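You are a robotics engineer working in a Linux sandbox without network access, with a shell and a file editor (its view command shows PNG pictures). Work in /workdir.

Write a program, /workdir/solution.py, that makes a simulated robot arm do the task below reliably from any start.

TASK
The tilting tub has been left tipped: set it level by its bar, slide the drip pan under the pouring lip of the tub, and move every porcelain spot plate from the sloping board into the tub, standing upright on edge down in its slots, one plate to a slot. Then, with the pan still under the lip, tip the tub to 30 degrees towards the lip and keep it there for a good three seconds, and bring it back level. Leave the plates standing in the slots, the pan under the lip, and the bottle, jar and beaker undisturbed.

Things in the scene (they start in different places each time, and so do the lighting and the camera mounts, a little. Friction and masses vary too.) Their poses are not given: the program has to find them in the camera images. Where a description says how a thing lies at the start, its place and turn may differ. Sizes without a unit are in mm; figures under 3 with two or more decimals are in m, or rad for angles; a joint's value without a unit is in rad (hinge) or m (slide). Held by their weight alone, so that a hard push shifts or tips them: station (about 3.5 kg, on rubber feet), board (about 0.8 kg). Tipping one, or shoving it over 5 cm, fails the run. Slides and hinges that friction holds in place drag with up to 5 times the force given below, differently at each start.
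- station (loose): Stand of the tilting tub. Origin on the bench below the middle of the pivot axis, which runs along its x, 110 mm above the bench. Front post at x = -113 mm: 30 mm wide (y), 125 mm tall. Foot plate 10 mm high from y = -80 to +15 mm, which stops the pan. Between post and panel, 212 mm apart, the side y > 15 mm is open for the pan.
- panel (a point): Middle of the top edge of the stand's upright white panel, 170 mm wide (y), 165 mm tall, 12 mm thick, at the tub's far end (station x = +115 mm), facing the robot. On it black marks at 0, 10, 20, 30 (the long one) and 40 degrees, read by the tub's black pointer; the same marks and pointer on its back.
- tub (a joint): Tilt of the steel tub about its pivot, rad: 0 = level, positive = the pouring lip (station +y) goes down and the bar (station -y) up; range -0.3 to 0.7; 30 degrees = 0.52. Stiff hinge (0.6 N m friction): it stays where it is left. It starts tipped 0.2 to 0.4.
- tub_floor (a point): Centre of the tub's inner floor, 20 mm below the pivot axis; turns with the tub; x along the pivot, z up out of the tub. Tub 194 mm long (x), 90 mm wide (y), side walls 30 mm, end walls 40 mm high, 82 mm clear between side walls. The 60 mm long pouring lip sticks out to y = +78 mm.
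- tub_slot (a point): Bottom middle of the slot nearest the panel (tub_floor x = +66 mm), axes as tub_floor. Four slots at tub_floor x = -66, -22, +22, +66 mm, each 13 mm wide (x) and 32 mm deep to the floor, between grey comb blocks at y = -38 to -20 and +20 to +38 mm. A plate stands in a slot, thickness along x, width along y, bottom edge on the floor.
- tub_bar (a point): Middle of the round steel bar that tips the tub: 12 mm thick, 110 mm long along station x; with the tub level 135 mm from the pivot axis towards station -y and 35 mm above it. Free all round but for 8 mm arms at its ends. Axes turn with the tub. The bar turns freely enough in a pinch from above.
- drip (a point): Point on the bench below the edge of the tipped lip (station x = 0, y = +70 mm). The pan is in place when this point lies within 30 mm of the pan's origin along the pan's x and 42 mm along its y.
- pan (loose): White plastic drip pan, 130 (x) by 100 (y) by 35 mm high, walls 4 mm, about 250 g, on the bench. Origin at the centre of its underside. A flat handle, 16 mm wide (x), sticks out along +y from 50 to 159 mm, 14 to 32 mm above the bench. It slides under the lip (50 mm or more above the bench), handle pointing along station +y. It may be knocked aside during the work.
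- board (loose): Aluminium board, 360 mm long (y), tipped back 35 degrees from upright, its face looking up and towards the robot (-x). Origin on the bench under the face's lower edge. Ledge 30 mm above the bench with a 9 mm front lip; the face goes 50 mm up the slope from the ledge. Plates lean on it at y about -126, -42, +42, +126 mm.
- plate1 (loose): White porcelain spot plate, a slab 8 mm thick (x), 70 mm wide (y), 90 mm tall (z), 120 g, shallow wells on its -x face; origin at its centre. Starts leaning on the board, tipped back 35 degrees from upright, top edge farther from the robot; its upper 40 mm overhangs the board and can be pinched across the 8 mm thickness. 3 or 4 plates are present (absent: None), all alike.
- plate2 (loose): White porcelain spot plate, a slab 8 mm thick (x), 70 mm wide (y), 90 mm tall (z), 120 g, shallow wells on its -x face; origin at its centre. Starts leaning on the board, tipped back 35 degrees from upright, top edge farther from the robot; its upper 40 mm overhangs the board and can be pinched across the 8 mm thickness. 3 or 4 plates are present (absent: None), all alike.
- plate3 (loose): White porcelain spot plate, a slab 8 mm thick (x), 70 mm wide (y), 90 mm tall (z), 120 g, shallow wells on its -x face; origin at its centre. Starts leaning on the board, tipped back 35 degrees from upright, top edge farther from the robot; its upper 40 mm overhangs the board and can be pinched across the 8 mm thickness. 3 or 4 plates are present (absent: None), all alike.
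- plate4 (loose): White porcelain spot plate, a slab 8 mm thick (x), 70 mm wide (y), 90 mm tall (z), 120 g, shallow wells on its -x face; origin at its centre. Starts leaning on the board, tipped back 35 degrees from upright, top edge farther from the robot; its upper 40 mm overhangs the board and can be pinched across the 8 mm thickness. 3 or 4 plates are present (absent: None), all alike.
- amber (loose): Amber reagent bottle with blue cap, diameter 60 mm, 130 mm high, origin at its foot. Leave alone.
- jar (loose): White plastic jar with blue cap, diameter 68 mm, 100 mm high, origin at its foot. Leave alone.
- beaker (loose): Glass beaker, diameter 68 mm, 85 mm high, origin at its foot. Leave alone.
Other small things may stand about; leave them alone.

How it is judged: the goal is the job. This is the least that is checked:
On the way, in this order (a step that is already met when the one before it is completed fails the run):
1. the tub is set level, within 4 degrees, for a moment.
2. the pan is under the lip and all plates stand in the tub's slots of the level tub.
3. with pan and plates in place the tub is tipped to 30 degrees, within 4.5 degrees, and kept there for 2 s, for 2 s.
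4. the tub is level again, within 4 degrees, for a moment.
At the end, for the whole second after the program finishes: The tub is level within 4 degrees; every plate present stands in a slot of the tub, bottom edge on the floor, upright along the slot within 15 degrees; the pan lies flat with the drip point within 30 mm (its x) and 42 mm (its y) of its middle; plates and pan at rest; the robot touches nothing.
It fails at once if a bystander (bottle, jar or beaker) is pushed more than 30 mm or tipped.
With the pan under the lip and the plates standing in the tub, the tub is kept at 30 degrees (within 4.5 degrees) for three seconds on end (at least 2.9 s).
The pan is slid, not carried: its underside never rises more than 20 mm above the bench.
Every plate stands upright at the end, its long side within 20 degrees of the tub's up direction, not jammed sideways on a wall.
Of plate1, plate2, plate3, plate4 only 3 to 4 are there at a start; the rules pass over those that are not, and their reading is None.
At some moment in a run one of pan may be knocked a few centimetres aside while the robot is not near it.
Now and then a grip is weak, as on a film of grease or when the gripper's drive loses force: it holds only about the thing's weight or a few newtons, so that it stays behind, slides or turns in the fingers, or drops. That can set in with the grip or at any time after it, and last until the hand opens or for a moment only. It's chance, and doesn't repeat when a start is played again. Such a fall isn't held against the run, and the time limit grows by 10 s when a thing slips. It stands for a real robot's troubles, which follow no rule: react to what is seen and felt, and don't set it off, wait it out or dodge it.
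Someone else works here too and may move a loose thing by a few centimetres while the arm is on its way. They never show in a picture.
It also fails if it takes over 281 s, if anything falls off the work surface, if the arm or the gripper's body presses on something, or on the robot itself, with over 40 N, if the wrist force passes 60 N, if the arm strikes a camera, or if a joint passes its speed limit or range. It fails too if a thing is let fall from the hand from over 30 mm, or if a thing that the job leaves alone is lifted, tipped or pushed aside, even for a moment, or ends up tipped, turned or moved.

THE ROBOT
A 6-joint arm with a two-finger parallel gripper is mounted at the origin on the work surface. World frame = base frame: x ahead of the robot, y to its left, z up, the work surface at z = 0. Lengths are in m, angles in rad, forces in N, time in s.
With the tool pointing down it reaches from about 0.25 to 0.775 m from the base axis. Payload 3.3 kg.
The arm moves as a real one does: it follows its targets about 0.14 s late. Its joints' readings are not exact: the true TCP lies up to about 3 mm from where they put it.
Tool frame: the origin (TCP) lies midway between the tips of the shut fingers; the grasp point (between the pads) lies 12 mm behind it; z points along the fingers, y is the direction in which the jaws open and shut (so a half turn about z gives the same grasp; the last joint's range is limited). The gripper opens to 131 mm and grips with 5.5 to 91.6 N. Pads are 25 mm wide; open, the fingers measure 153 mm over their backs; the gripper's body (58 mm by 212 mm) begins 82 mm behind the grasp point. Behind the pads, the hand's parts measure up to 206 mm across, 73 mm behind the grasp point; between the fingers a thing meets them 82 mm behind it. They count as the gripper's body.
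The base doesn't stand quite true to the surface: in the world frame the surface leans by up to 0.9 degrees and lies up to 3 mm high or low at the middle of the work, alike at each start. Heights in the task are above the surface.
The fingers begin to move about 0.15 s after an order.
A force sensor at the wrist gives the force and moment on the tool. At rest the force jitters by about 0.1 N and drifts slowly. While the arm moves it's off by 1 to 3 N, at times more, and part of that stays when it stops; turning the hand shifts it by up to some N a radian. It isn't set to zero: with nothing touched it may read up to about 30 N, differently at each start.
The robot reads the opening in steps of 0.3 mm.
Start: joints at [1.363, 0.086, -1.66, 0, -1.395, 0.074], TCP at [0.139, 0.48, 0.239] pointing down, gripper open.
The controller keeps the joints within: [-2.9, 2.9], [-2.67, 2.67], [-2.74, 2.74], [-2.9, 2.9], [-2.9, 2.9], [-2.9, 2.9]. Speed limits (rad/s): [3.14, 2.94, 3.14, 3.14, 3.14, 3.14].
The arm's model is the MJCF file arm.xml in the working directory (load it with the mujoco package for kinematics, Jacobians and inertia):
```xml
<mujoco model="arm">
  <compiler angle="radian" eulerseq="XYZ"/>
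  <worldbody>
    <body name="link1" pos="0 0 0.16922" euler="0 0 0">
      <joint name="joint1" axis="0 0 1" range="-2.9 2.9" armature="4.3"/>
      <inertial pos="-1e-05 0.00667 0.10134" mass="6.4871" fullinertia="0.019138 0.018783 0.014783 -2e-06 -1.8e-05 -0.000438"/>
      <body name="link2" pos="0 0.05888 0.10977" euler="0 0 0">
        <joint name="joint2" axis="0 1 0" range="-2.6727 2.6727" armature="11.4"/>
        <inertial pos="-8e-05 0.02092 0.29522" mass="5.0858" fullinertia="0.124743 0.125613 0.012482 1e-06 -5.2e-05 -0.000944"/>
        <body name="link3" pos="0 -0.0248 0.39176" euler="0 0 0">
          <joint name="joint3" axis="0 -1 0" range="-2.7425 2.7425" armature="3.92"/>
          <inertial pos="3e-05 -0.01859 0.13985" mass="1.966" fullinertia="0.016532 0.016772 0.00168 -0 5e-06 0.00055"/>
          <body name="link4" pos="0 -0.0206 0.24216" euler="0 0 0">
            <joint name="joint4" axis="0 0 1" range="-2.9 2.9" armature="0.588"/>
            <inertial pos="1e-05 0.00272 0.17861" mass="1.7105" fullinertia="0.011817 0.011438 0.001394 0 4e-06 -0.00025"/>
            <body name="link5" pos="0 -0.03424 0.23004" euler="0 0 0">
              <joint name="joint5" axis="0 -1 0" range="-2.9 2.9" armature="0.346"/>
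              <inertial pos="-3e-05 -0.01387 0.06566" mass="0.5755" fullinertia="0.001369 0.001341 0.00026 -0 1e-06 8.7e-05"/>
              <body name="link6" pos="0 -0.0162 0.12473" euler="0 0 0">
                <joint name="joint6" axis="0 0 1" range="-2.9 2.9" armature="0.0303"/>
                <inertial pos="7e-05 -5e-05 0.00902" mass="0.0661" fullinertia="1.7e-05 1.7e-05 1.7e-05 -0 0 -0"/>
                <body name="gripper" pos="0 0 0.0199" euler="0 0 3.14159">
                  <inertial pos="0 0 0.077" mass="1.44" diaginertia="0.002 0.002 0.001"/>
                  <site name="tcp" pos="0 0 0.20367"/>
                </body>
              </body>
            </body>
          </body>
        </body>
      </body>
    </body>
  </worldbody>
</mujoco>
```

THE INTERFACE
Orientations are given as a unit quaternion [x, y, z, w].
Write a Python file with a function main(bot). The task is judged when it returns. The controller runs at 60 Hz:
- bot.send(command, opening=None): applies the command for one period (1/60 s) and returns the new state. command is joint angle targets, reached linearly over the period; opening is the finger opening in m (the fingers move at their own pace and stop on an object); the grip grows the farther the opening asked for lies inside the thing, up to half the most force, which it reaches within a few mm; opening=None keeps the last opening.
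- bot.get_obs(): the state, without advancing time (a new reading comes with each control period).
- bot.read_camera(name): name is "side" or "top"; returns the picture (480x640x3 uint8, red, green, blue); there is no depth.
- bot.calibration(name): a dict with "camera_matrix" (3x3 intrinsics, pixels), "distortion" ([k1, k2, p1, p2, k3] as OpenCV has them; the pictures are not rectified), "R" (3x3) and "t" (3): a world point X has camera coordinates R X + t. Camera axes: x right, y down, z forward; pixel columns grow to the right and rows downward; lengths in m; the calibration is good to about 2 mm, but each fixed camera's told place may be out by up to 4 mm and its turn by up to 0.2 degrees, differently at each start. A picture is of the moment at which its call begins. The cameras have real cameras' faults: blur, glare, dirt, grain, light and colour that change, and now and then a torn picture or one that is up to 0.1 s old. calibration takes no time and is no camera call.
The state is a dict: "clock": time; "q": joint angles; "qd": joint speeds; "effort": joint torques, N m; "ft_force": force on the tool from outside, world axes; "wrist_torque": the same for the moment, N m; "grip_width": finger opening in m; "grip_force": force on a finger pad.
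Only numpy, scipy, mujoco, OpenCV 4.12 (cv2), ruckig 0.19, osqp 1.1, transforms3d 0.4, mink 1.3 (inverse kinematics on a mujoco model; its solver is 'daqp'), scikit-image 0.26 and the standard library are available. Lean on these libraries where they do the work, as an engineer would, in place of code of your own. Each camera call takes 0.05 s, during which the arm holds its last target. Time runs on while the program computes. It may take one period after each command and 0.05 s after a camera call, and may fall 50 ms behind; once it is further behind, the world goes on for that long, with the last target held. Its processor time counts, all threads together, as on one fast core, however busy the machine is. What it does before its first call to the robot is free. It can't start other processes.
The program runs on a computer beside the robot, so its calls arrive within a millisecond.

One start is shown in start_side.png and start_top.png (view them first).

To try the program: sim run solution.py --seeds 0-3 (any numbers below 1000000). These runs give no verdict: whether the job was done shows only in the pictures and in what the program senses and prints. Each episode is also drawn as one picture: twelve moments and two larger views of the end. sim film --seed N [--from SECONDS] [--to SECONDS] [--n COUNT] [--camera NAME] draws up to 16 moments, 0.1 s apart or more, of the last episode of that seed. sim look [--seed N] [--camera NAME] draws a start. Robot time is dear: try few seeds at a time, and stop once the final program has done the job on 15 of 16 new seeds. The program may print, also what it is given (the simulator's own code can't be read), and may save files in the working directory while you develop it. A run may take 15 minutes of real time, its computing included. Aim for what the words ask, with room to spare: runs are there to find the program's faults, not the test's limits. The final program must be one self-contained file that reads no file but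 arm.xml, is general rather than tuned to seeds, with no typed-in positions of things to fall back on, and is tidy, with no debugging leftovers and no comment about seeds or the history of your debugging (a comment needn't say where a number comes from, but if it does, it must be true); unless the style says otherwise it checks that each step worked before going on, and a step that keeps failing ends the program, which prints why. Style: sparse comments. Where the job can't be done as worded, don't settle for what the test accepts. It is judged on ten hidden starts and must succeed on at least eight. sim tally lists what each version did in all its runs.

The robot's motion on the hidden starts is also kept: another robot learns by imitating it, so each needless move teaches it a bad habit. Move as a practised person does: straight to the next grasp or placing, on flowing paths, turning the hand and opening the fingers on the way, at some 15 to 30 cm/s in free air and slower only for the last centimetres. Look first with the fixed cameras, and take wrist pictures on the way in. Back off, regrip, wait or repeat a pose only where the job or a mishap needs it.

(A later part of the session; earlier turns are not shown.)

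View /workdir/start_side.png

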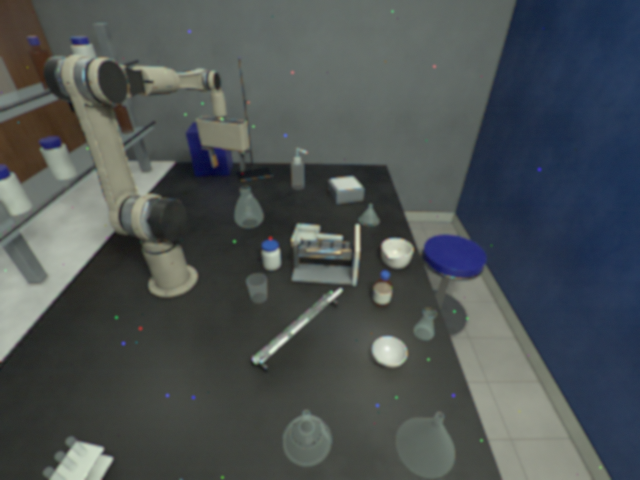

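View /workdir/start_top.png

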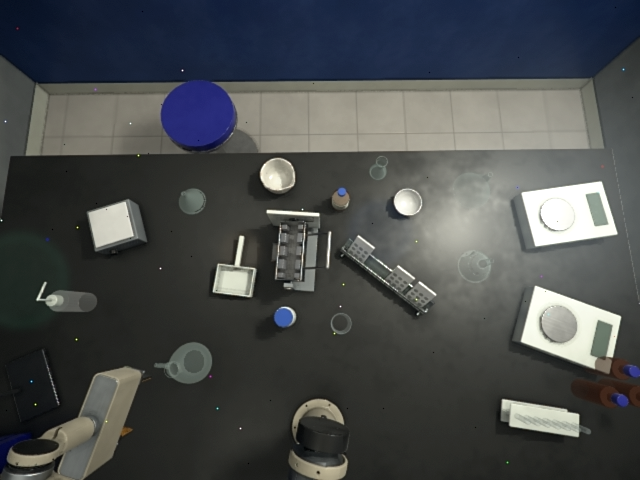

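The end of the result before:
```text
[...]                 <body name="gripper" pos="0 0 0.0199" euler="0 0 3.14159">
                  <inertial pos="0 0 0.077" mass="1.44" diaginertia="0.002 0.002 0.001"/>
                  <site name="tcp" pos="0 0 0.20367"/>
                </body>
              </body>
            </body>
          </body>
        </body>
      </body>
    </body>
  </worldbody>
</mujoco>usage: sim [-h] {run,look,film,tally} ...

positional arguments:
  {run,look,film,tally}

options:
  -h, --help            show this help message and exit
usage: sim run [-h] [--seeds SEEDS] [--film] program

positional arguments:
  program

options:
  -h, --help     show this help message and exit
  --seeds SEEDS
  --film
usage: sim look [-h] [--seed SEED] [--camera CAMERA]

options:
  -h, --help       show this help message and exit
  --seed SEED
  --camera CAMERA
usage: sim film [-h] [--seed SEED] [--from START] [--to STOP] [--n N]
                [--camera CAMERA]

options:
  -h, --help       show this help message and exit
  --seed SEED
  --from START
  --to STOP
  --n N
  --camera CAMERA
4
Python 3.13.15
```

```bash
cd /workdir; mkdir -p dev data; cat > dev/grab.py <<'E'
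import numpy as np, pickle, time, os
def main(bot):
    d={'obs':bot.get_obs()}
    for n in ('top','side'):
        d[n]=[bot.read_camera(n) for _ in range(6)]
        d['cal_'+n]=bot.calibration(n)
    k=len(os.listdir('data'))
    pickle.dump(d,open(f'data/start_{time.time():.3f}.pkl','wb'))
    print(d['obs'],d['cal_top'],d['cal_side'])
E
time sim run dev/grab.py --seeds 0-1; ls data pics; sim look --seed 2; sim tally
```

```text
seed 0: ran (1.9 s)
  peaks (forces smoothed over 0.04 s; joint_speed as a share of its limit): {'wrist_N': 0.03, 'joint_speed': 0.0}
  printed:
    {'clock': 0.0, 'q': array([ 1.36299494e+00,  8.64843762e-02, -1.66078420e+00,  1.10988823e-04,
           -1.39520835e+00,  7.39915155e-02]), 'qd': array([ 0.00101093, -0.00055408, -0.00195894, -0.00075952, -0.00148116,
           -0.00014499]), 'effort': array([ 1.26021773e-01, -2.76996146e+01,  2.31763335e+01, -1.00032546e+00,
            5.15943721e-02,  2.14485806e-02]), 'ft_force': array([ 2.50236532,  4.80197298, -8.04282139]), 'wrist_torque': array([ 0.12110325, -0.15088507, -0.05158834]), 'grip_force': 0.0, 'grip_width': 0.13107000000000002} {'camera_matrix': array([[350.31333333,   0.        , 325.24666667],
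           [  0.        , 350.31333333, 249.57333333],
           [  0.        ,   0.        ,   1.        ]]), 'distortion': array([0., 0., 0., 0., 0.]), 'R': array([[-0.0245092 , -0.99961353,  0.01311816],
           [-0.97785528,  0.02124344, -0.20820126],
           [ 0.20784213, -0.01793051, -0.97799803]]), 't': array([-0.02447396,  0.59305378,  1.14996487])} {'camera_matrix': array([[332.28571429,   0.        , 325.78571429],
           [  0.        , 332.28571429, 260.64285714],
           [  0.        ,   0.        ,   1.        ]]), 'distortion': array([-0.0284,  0.    ,  0.    ,  0.    ,  0.    ]), 'R': array([[ 0.99908528, -0.04084826,  0.01264979],
           [-0.01503745, -0.61253204, -0.79030271],
           [ 0.04003089,  0.78938958, -0.612586  ]]), 't': array([-0.58357681,  0.09170404,  1.22355169])}
seed 1: ran (1.9 s)
  peaks (forces smoothed over 0.04 s; joint_speed as a share of its limit): {'wrist_N': 0.03, 'joint_speed': 0.0}
  printed:
    {'clock': 0.0, 'q': array([ 1.36299894e+00,  8.64880433e-02, -1.66078978e+00,  1.07005884e-04,
           -1.39520722e+00,  7.40020994e-02]), 'qd': array([-3.08802457e-04,  3.76239003e-04, -1.67746532e-03, -4.46765932e-05,
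            2.19123996e-03,  1.52020279e-03]), 'effort': array([  0.13764528, -27.76990183,  23.20286237,  -0.99236534,
             0.11082517,   0.04992299]), 'ft_force': array([ 0.71300102, -4.58326053, -2.07409595]), 'wrist_torque': array([-0.04437548,  0.02064332, -0.04919403]), 'grip_force': 0.0, 'grip_width': 0.13107000000000002} {'camera_matrix': array([[350.31333333,   0.        , 325.24666667],
           [  0.        , 350.31333333, 249.57333333],
           [  0.        ,   0.        ,   1.        ]]), 'distortion': array([0., 0., 0., 0., 0.]), 'R': array([[-0.04089716, -0.99913058,  0.00809382],
           [-0.97585765,  0.03820253, -0.21504051],
           [ 0.21454434, -0.01669296, -0.97657159]]), 't': array([-0.0036126 ,  0.59016898,  1.17207761])} {'camera_matrix': array([[332.28571429,   0.        , 325.78571429],
           [  0.        , 332.28571429, 260.64285714],
           [  0.        ,   0.        ,   1.        ]]), 'distortion': array([-0.0284,  0.    ,  0.    ,  0.    ,  0.    ]), 'R': array([[ 0.99795364, -0.06158505, -0.01719922],
           [-0.05178578, -0.62066663, -0.78236256],
           [ 0.03750686,  0.78165223, -0.62258575]]), 't': array([-0.57548765,  0.11828345,  1.22355105])}
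2 run
data:
start_1799217402.580.pkl
start_1799217402.797.pkl

pics:
picture: /workdir/pics/look_1.png
version 1, dev/grab.py: 2 runs, on seeds 0-1; peak wrist force 0 N, highest fall 0 mm, largest shift of a thing to be left alone 0 mm
The program as it stands hasn't run.

real	0m8.726s
user	0m0.027s
sys	0m0.004s
```

```bash
cd /workdir; sim run dev/grab.py --seeds 2-9 | grep -c ran; cat > dev/view.py <<'E'
import numpy as np, pickle, glob, cv2,sys
fs=sorted(glob.glob('data/start_*.pkl'))
for cam,box in (('top',(190,160,470,350)),('side',(210,190,430,390))):
  for g in range(0,len(fs),4):
    T=[]
    for f in fs[g:g+4]:
        d=pickle.load(open(f,'rb'))
        im=np.median(d[cam],0).astype(np.uint8)[box[1]:box[3],box[0]:box[2],::-1]
        T.append(cv2.resize(im,None,fx=3.4,fy=3.4,interpolation=cv2.INTER_CUBIC))
    while len(T)<4:T.append(T[0]*0)
    cv2.imwrite(f'pics/v_{cam}{g//4}.png',np.vstack([np.hstack(T[:2]),np.hstack(T[2:])]))
E
python dev/view.py; ls pics
```

View /workdir/pics/look_1.png

View /workdir/pics/v_top0.png

View /workdir/pics/v_side0.png

View /workdir/pics/v_top1.png

View /workdir/pics/v_side1.png

```text
8
look_1.png
v_side0.png
v_side1.png
v_side2.png
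v_top0.png
v_top1.png
v_top2.png
```

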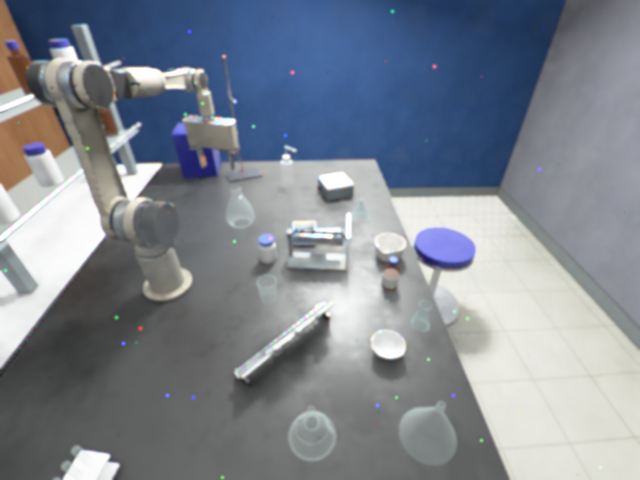

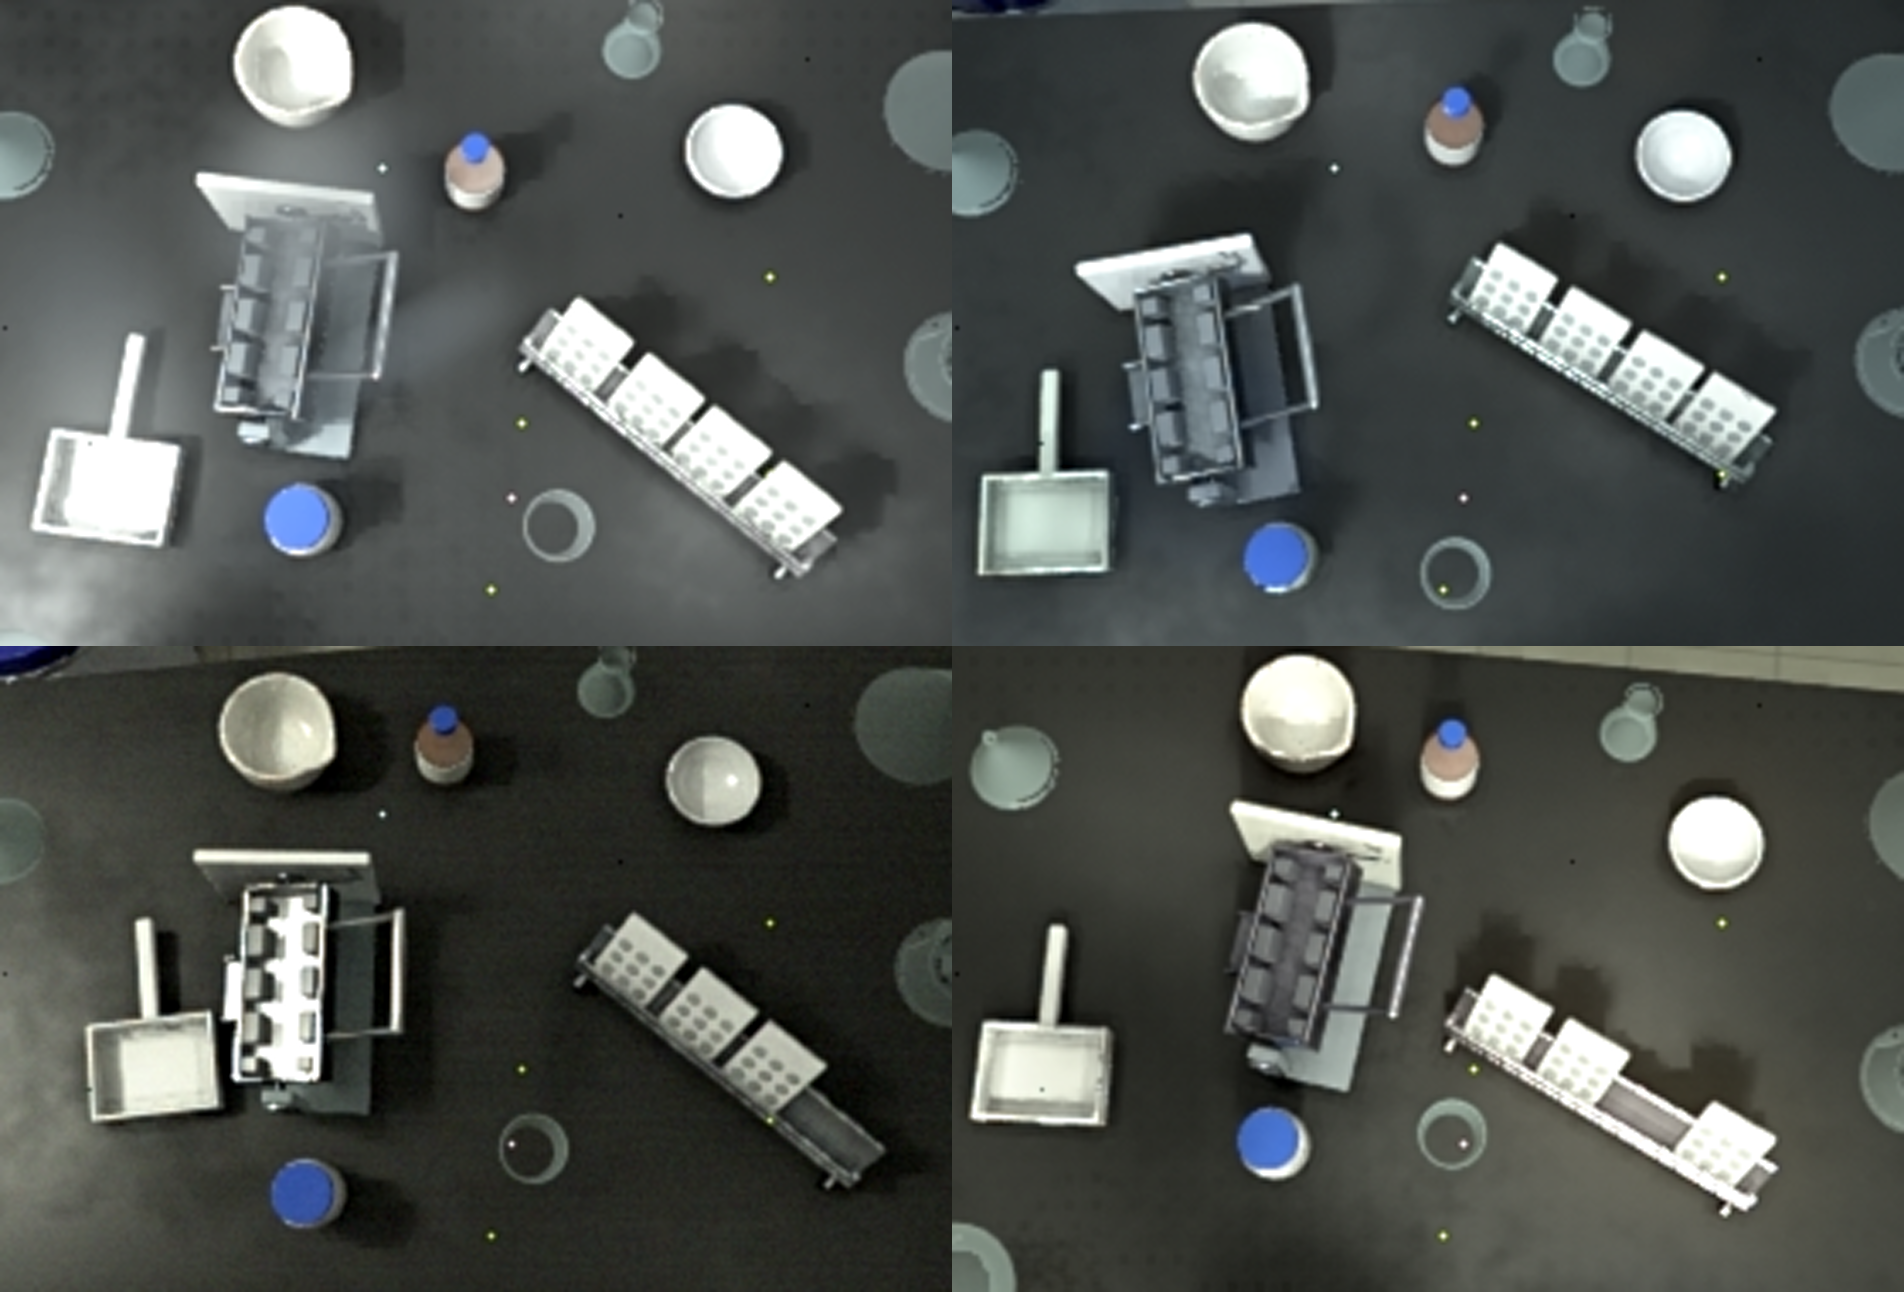

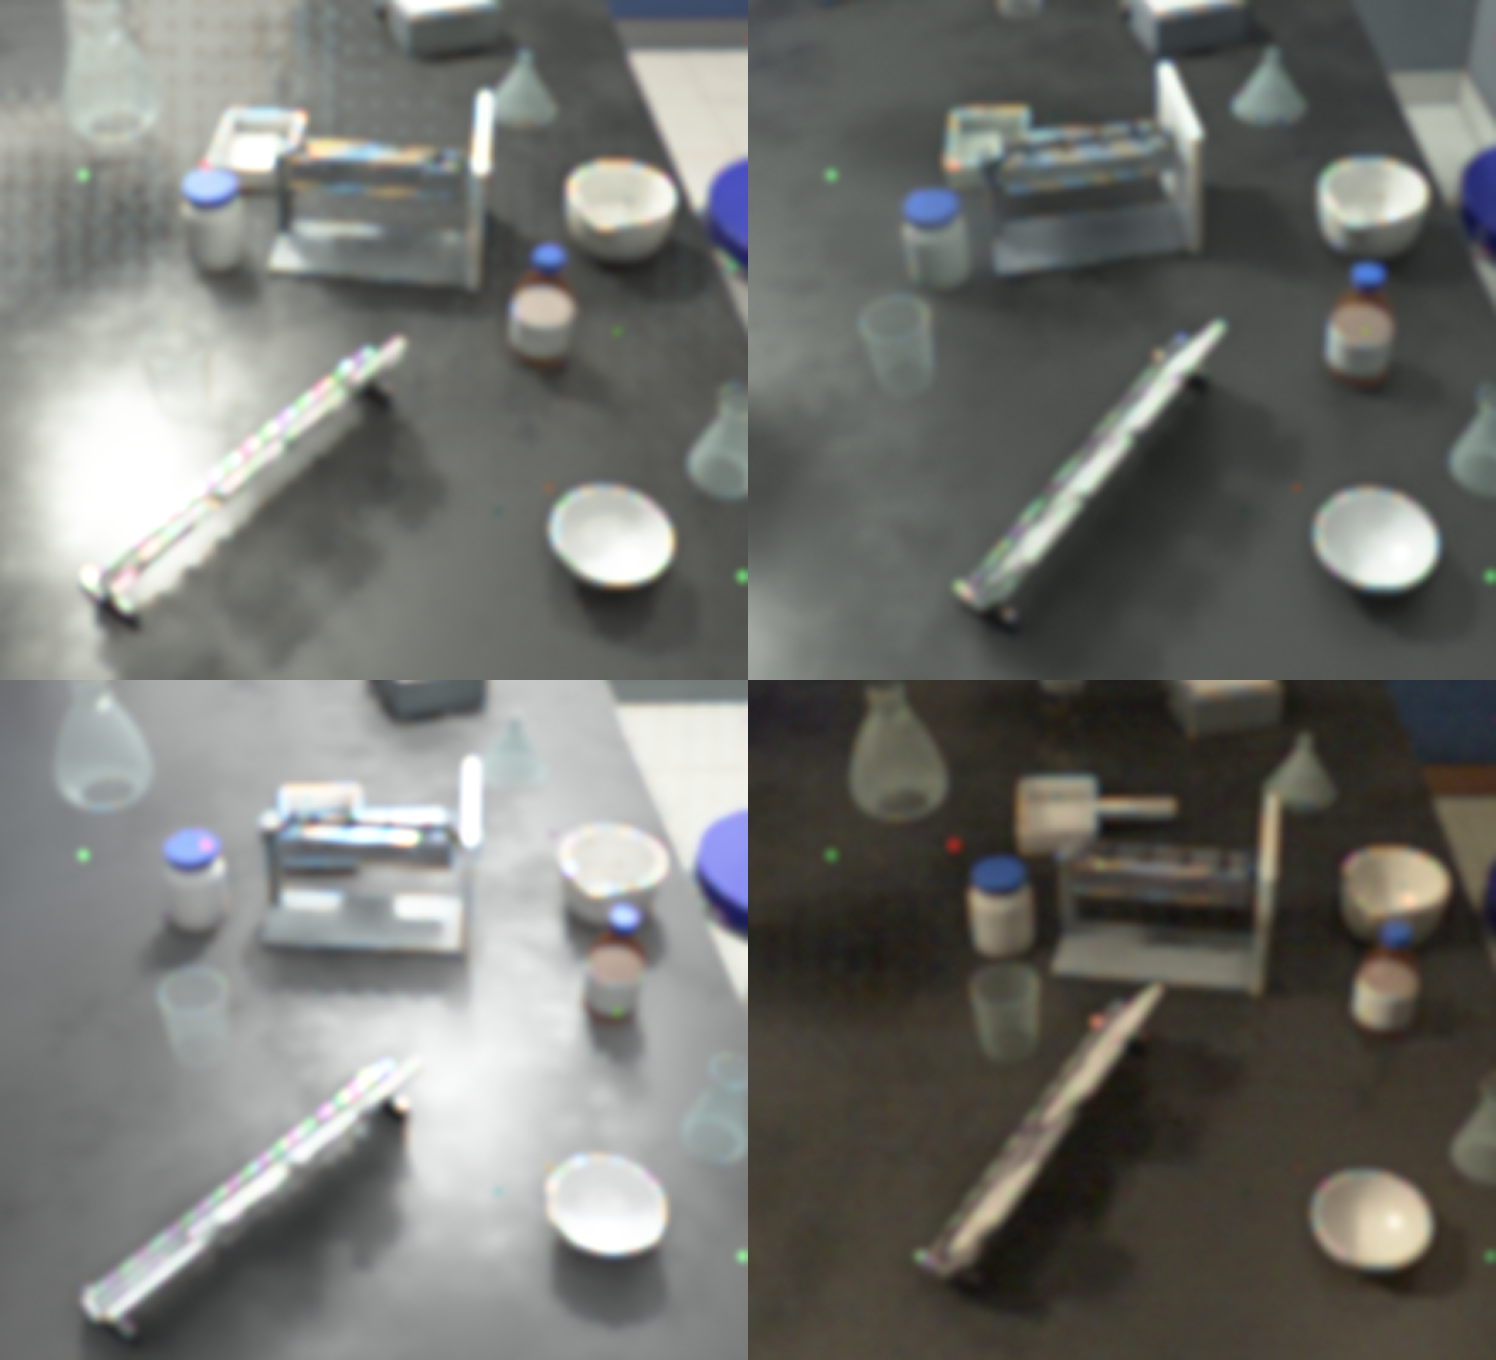

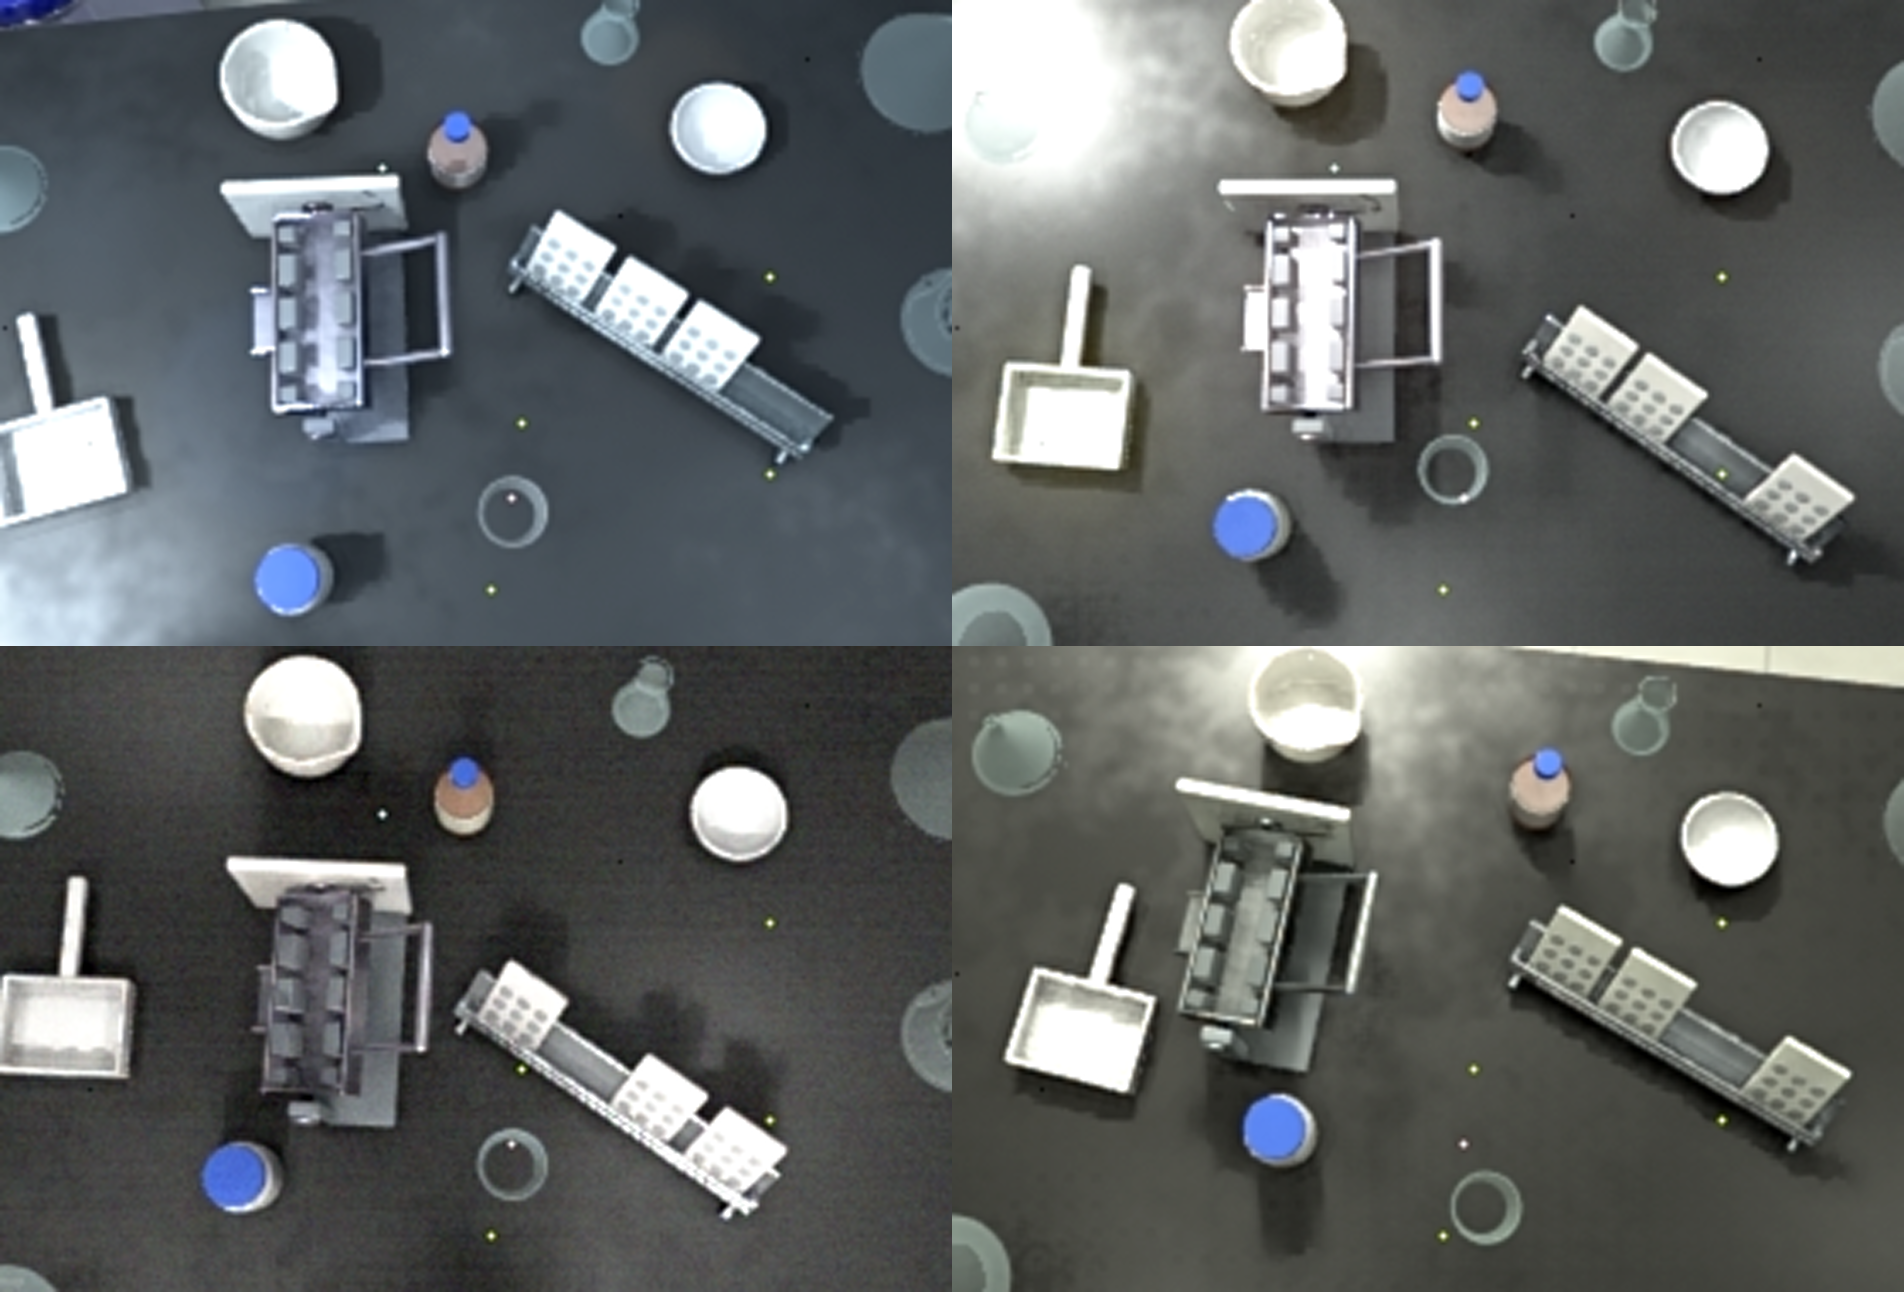

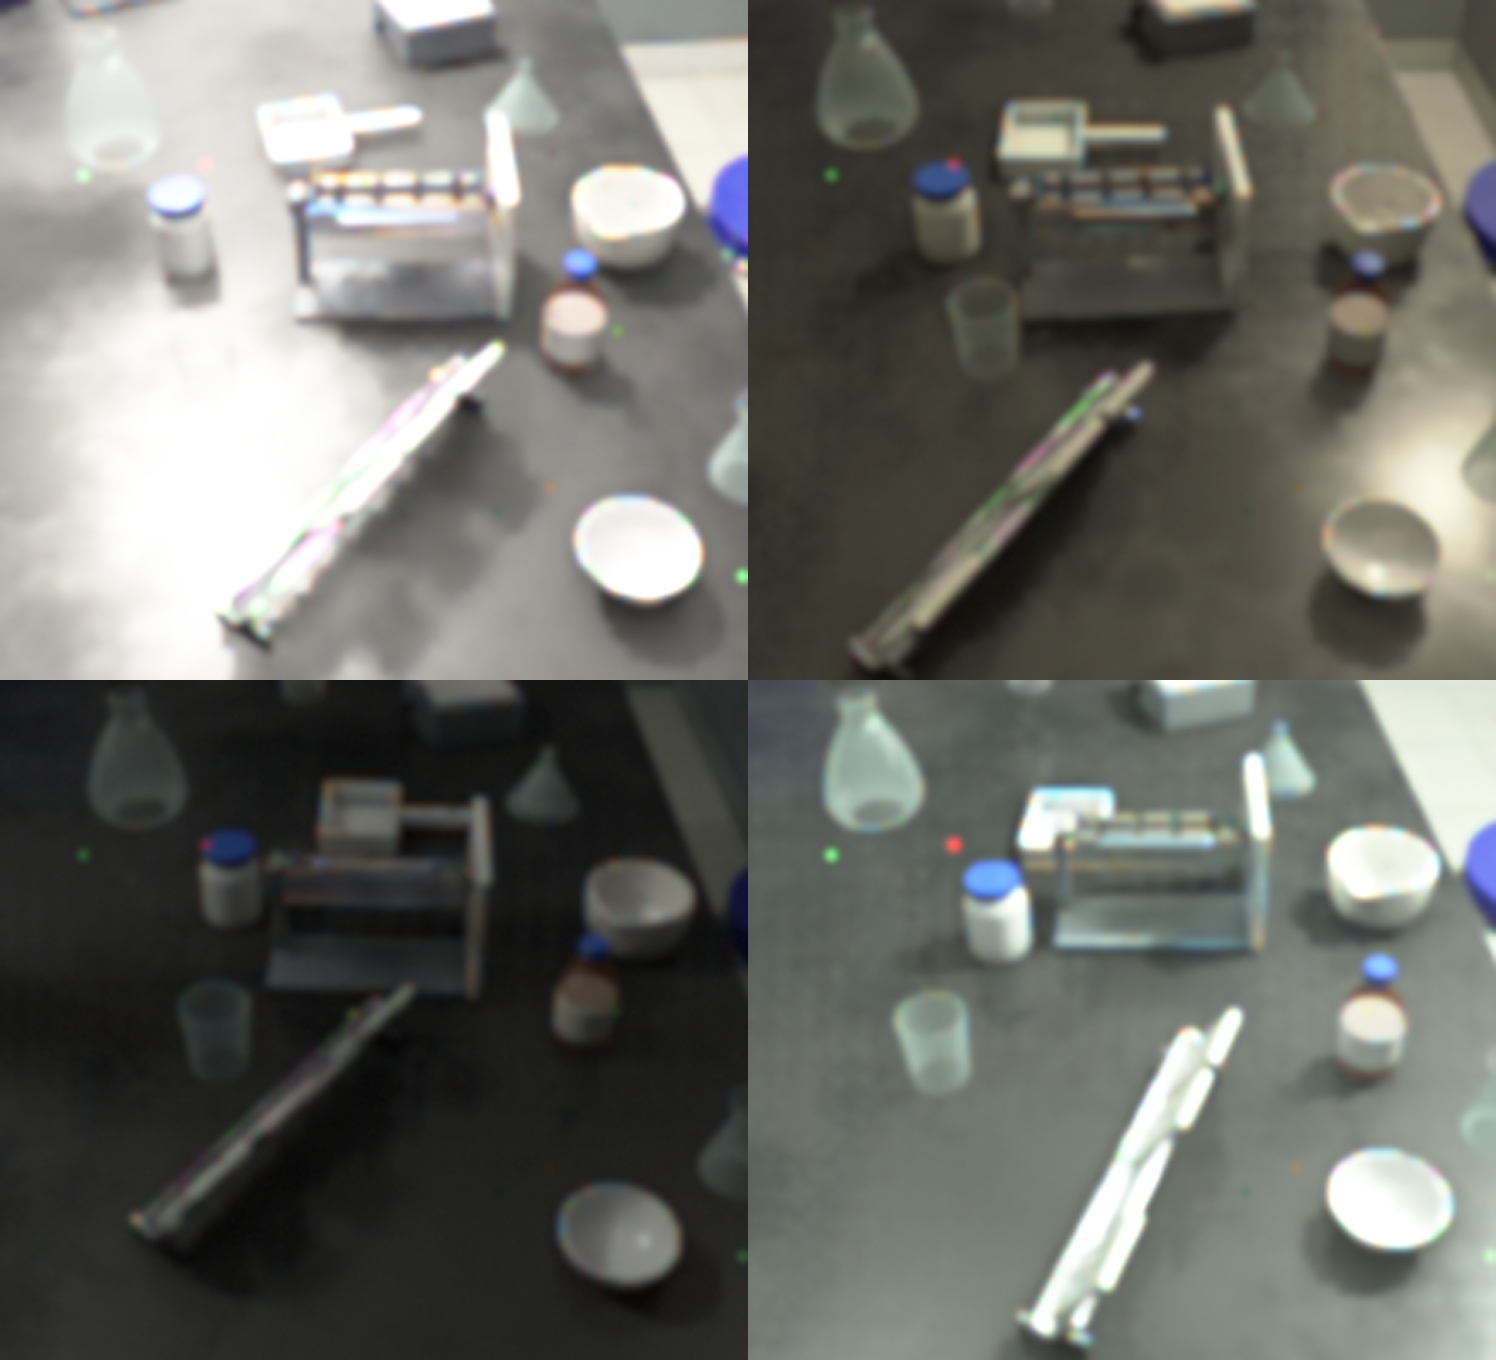

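```bash
cd /workdir; cat > dev/zoom.py <<'E'
import numpy as np, pickle, glob, cv2,sys
fs=sorted(glob.glob('data/start_*.pkl'))
T=[]
for k,(x,y) in ((2,(240,212)),(4,(248,205)),(5,(260,205)),(7,(248,192))):
    d=pickle.load(open(fs[k],'rb'))
    im=np.mean(d['top'],0).astype(np.uint8)[y:y+95,x:x+82,::-1]
    T.append(cv2.resize(im,None,fx=8,fy=8,interpolation=cv2.INTER_CUBIC))
cv2.imwrite('pics/z.png',np.vstack([np.hstack(T[:2]),np.hstack(T[2:])]))
for f in fs:
    d=pickle.load(open(f,'rb'))
    print([(-d[c]['R'].T@d[c]['t']).round(3) for c in('cal_top','cal_side')],[round(float(np.abs(i.astype(float)-np.median(d['top'],0)).mean()),1) for i in d['top']],[round(float(i.mean()),1) for i in d['top']])
import mujoco
m=mujoco.MjModel.from_xml_path('arm.xml');D=mujoco.MjData(m);D.qpos[:]=d['obs']['q'];mujoco.mj_forward(m,D);print(D.site_xpos,D.site_xmat.reshape(3,3).round(3),D.xpos)
E
python dev/zoom.py
cat > dev/probe.py <<'E'
import numpy as np, pickle, mujoco
from scipy.spatial.transform import Rotation as Ro
m=mujoco.MjModel.from_xml_path('arm.xml');D=mujoco.MjData(m)
def fk(q):
    D.qpos[:]=q;mujoco.mj_kinematics(m,D);mujoco.mj_comPos(m,D);return D.site_xpos[0].copy(),D.site_xmat[0].reshape(3,3).copy()
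def ik(p,R,q):
    q=q.copy();J=np.zeros((6,6))
    for _ in range(4):
        a,B=fk(q);mujoco.mj_jacSite(m,D,J[:3],J[3:],0)
        q+=np.linalg.solve(J,np.r_[p-a,Ro.from_matrix(R@B.T).as_rotvec()])
    return q
def main(bot):
    L=[];I=[];s=bot.get_obs();S={'q':s['q'].copy()};p,R0=fk(S['q']);S['p']=p;S['R']=R0
    def step(p,R,o=None):
        S['q']=ik(p,R,S['q']);S['p']=p;S['R']=R;s=bot.send(S['q'],o);L.append(dict(s,cmd=S['q'].copy(),o=o));return s
    def go(p,R,T,o=None):
        p0,Ra=S['p'],S['R'];w=Ro.from_matrix(R@Ra.T).as_rotvec()
        for u in np.linspace(0,1,int(T*60)):
            u=u**3*(10-15*u+6*u*u);step(p0+u*(np.array(p)-p0),Ro.from_rotvec(u*w).as_matrix()@Ra,o)
    def hold(T,o=None):
        for _ in range(int(T*60)):s=step(S['p'],S['R'],o)
        return s
    def pic():
        I.append((bot.get_obs(),bot.read_camera('top'),bot.read_camera('side')))
    def down(yaw):
        y=np.array([np.cos(yaw),np.sin(yaw),0]);z=np.array([0,0,-1.]);return np.c_[np.cross(y,z),y,z]
    y0=np.arctan2(R0[1,1],R0[0,1]);print(y0)
    pic();hold(1.8,0.)
    for (x,y),dy in (((.3,.3),0),((.62,.33),-.5),((.25,-.25),-1.5),((.3,-.5),-1.5)):
        if y==-.25:
            go((.5,.1,.3),down(y0-1.2),2);hold(.4);pic();go((.3,-.25,.3),down(y0-1.5),2)
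        go((x,y,.2),down(y0+dy),2);go((x,y,.02),down(y0+dy),1.5);f0=hold(.6)['ft_force']
        while S['p'][2]>-.015:
            s=step(S['p']-[0,0,.006/60],S['R'])
            if s['ft_force'][2]-f0[2]>5:break
        s=hold(.5);print(fk(s['q'])[0],S['p'],s['ft_force']-f0);pic()
        go((x,y,.2),S['R'],1.2)
    go((.45,-.6,.35),down(y0-1.2),2,.06);hold(1);pic()
    go((.5,-.55,.45),down(y0-1.2-1.57),2,.0);hold(1);pic()
    pickle.dump((L,I,bot.calibration('top'),bot.calibration('side')),open('data/probe.pkl','wb'))
E
sim run dev/probe.py --seeds 2 --film
```

View /workdir/pics/z.png

```text
[array([ 0.34 , -0.016,  1.248]), array([ 0.535, -0.934,  0.829])] [0.8, 0.3, 0.3, 0.3, 2.6, 0.3] [120.2, 119.5, 119.5, 119.5, 116.9, 119.5]
[array([ 0.324, -0.007,  1.272]), array([ 0.535, -0.918,  0.844])] [2.6, 0.4, 0.8, 0.4, 0.6, 1.1] [83.0, 85.4, 86.3, 85.7, 85.0, 86.6]
[array([0.334, 0.011, 1.276]), array([ 0.531, -0.916,  0.866])] [3.2, 4.9, 3.3, 3.5, 3.8, 3.2] [66.3, 70.6, 66.6, 67.8, 66.4, 66.4]
[array([ 0.326, -0.019,  1.274]), array([ 0.55 , -0.946,  0.859])] [1.7, 4.7, 2.6, 2.7, 4.7, 1.7] [88.8, 88.6, 89.2, 88.6, 89.3, 89.1]
[array([0.335, 0.005, 1.261]), array([ 0.518, -0.921,  0.847])] [0.3, 0.3, 0.3, 3.6, 0.3, 0.3] [108.0, 108.0, 108.0, 104.3, 108.0, 108.0]
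[array([ 0.348, -0.005,  1.275]), array([ 0.515, -0.912,  0.829])] [1.3, 1.7, 2.6, 1.4, 2.2, 1.3] [101.7, 99.9, 103.5, 101.9, 99.2, 100.7]
[array([ 0.363, -0.021,  1.263]), array([ 0.536, -0.933,  0.841])] [4.8, 5.4, 5.4, 4.8, 5.7, 4.8] [84.0, 83.4, 86.2, 83.2, 82.5, 83.3]
[array([ 0.324, -0.015,  1.254]), array([ 0.518, -0.938,  0.848])] [0.5, 0.9, 1.8, 1.8, 0.8, 0.5] [95.7, 94.6, 93.5, 97.1, 96.0, 95.0]
[array([ 0.333, -0.007,  1.275]), array([ 0.549, -0.917,  0.853])] [6.4, 6.5, 6.5, 6.8, 6.5, 6.4] [156.6, 155.9, 156.5, 159.4, 156.6, 156.5]
[array([0.355, 0.003, 1.266]), array([ 0.549, -0.929,  0.867])] [1.7, 4.1, 2.4, 2.4, 3.9, 1.9] [32.6, 34.0, 34.5, 34.5, 33.9, 35.2]
[[0.13894785 0.48005388 0.23807561]] [[ 0.278  0.961 -0.   ]
 [ 0.961 -0.278 -0.001]
 [-0.001 -0.    -1.   ]] [[ 0.          0.          0.        ]
 [ 0.          0.          0.16922   ]
 [-0.05761336  0.01214723  0.27899   ]
 [-0.02636563  0.04014229  0.66928578]
 [ 0.04297399  0.26916238  0.62676946]
 [ 0.12319847  0.48369276  0.58637727]
 [ 0.13901336  0.48024415  0.46164552]
 [ 0.13900753  0.48022722  0.44174552]]
seed 2: stopped at 50.55 s: joint 5 passed its speed limit (50.55 s)
  peaks (forces smoothed over 0.04 s; joint_speed as a share of its limit): {'wrist_N': 35.65, 'joint_speed': 1.19}; upsets: ['station was moved 19 mm at 15.9 s', 'pan knocked at 47.3 s']
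  printed:
    -0.2818140458572106
    [ 0.30010918  0.29990833 -0.0088184 ] [ 0.3     0.3    -0.0096] [-3.43282145 -0.34376123 16.56664187]
    [ 0.62009137  0.32986113 -0.00875386] [ 0.62    0.33   -0.0097] [-2.36046572 -0.75466314  7.6034438 ]
    [ 0.24992725 -0.25010572 -0.00050038] [ 0.25   -0.25   -0.0013] [-2.26028518  3.68338348 21.90716811]
    [ 0.29989738 -0.50008905  0.00311771] [ 0.3    -0.5     0.0022] [-1.37956485  2.76599942  9.44174877]
seed 2 drawn, picture: /workdir/pics/film_11_2.png
1 run
```

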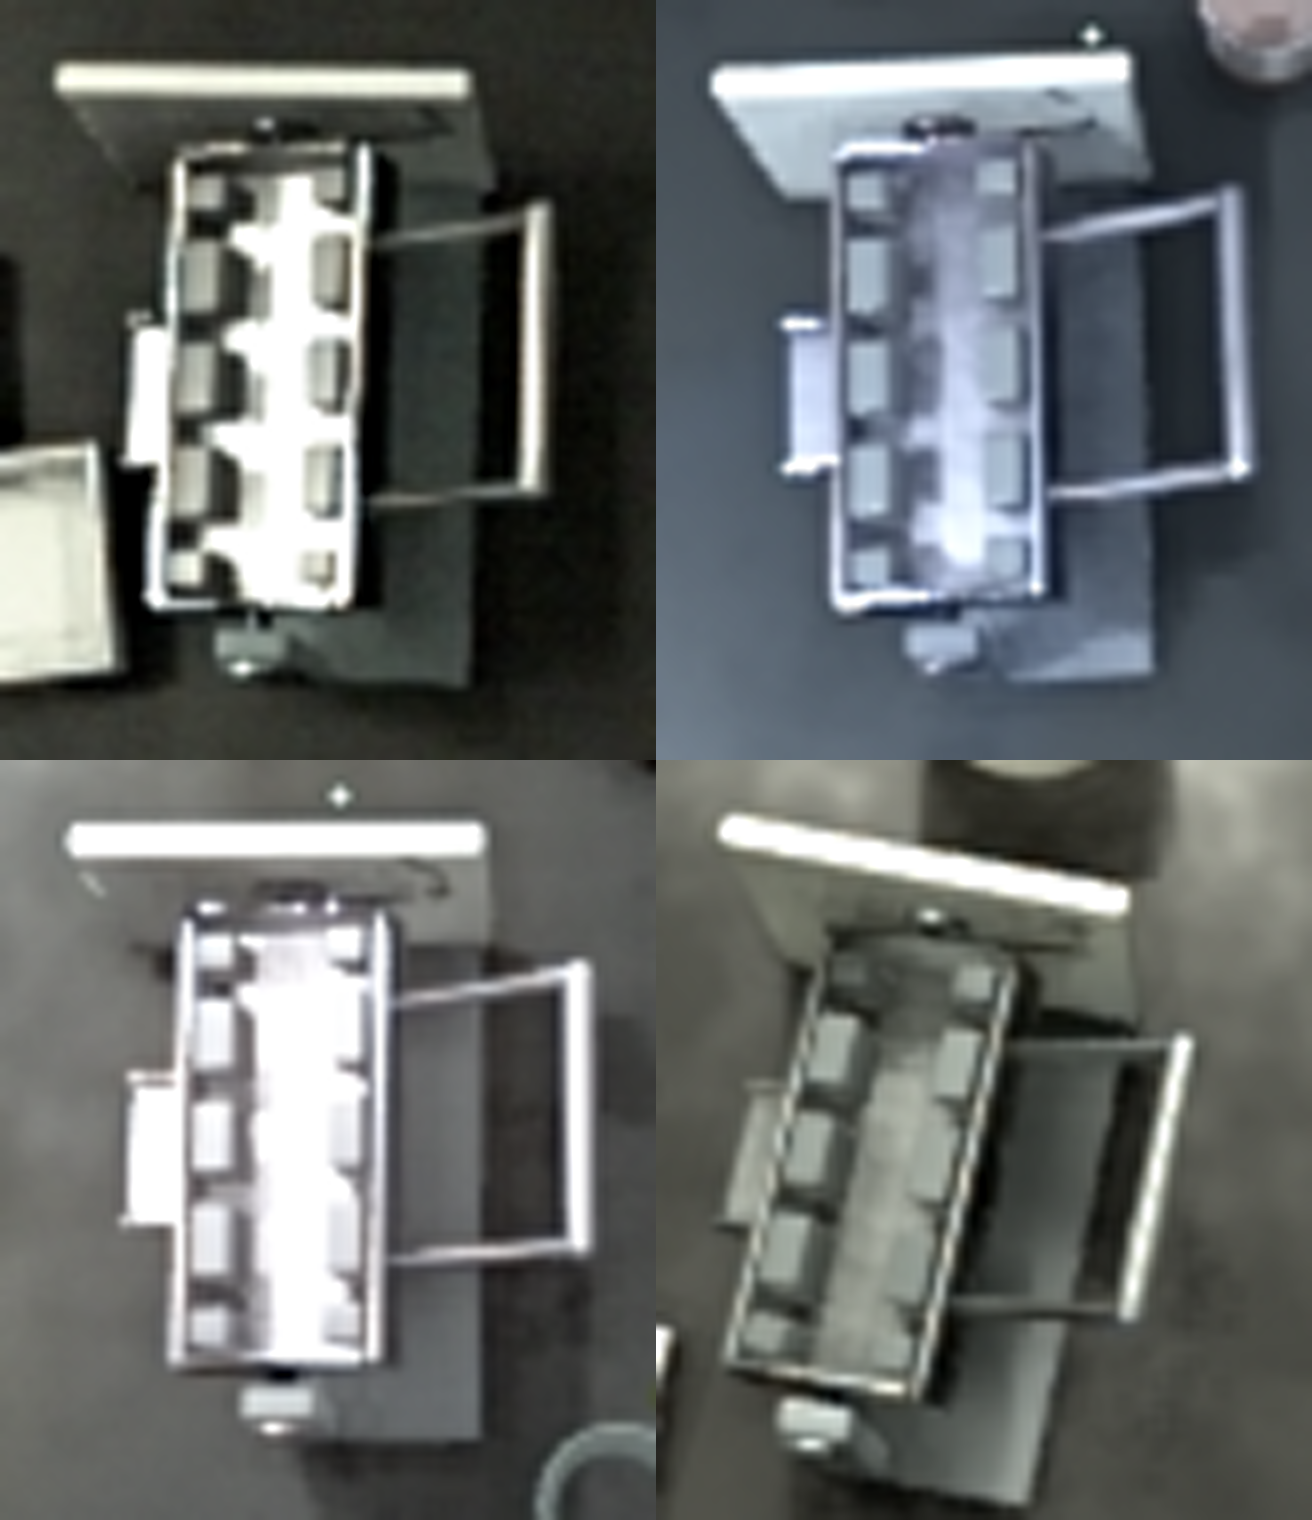

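View /workdir/pics/film_11_2.png

```bash
cd /workdir; python - <<'E'
s=open('dev/probe.py').read()
s=s.replace("""    go((.45,-.6,.35),down(y0-1.2),2,.06);hold(1);pic()
    go((.5,-.55,.45),down(y0-1.2-1.57),2,.0);hold(1);pic()
""","""    go((.4,-.55,.25),down(0),2,.06);hold(1);pic()
    go((.4,-.55,.25),down(-1.57),2,.02);hold(1);pic()
""").replace("((.3,-.5),-1.5))","((.3,-.5),-1.5),((.62,-.5),0))").replace("((.3,.3),0),((.62,.33),-.5)","((.3,.3),0),((.65,.33),0)").replace(".006/60",".004/60").replace("(x,y,.02)","(x,y,.006-.014*y)")
open('dev/probe.py','w').write(s)
E
sim run dev/probe.py --seeds 3 --film
```

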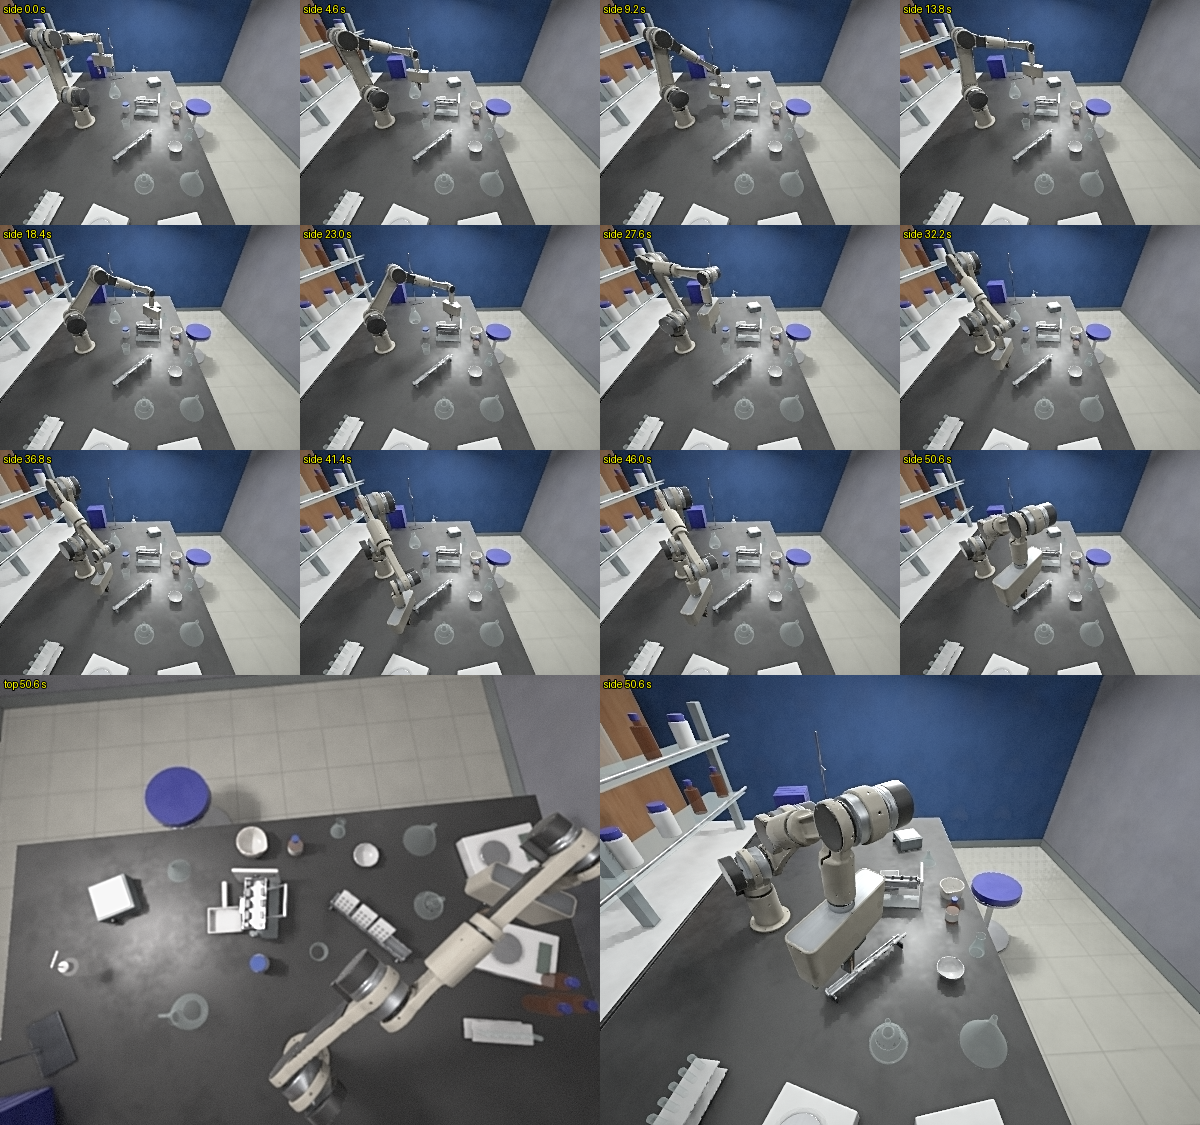

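```text
seed 3: ran (56.96 s, 0.06 s of it while the program computed)
  peaks (forces smoothed over 0.04 s; joint_speed as a share of its limit): {'wrist_N': 14.23, 'joint_speed': 0.47}; upsets: ['station was moved 25 mm at 13.2 s', 'pan knocked at 39.0 s']
  printed:
    -0.28181252911642146
    [ 0.30008005  0.29992109 -0.00879301] [ 0.3         0.3        -0.00933333] [-1.59828252 -0.96600239 11.03730195]
    [ 0.65013156  0.32982587 -0.00871321] [ 0.65        0.33       -0.00988667] [-3.01979148 -1.08963382 10.48426138]
    [ 0.24990123 -0.25013715 -0.00045244] [ 0.25       -0.25       -0.00096667] [-1.54509437  2.41316962 14.2008984 ]
    [ 0.29985573 -0.5001239   0.00313747] [ 0.3        -0.5         0.00246667] [-0.83009409  1.96549416  7.69442601]
    [ 0.62008106 -0.49994589  0.00371584] [ 0.62   -0.5     0.0024] [-2.53934898  2.85841342  8.97874647]
seed 3 drawn, picture: /workdir/pics/film_12_3.png
1 run
```

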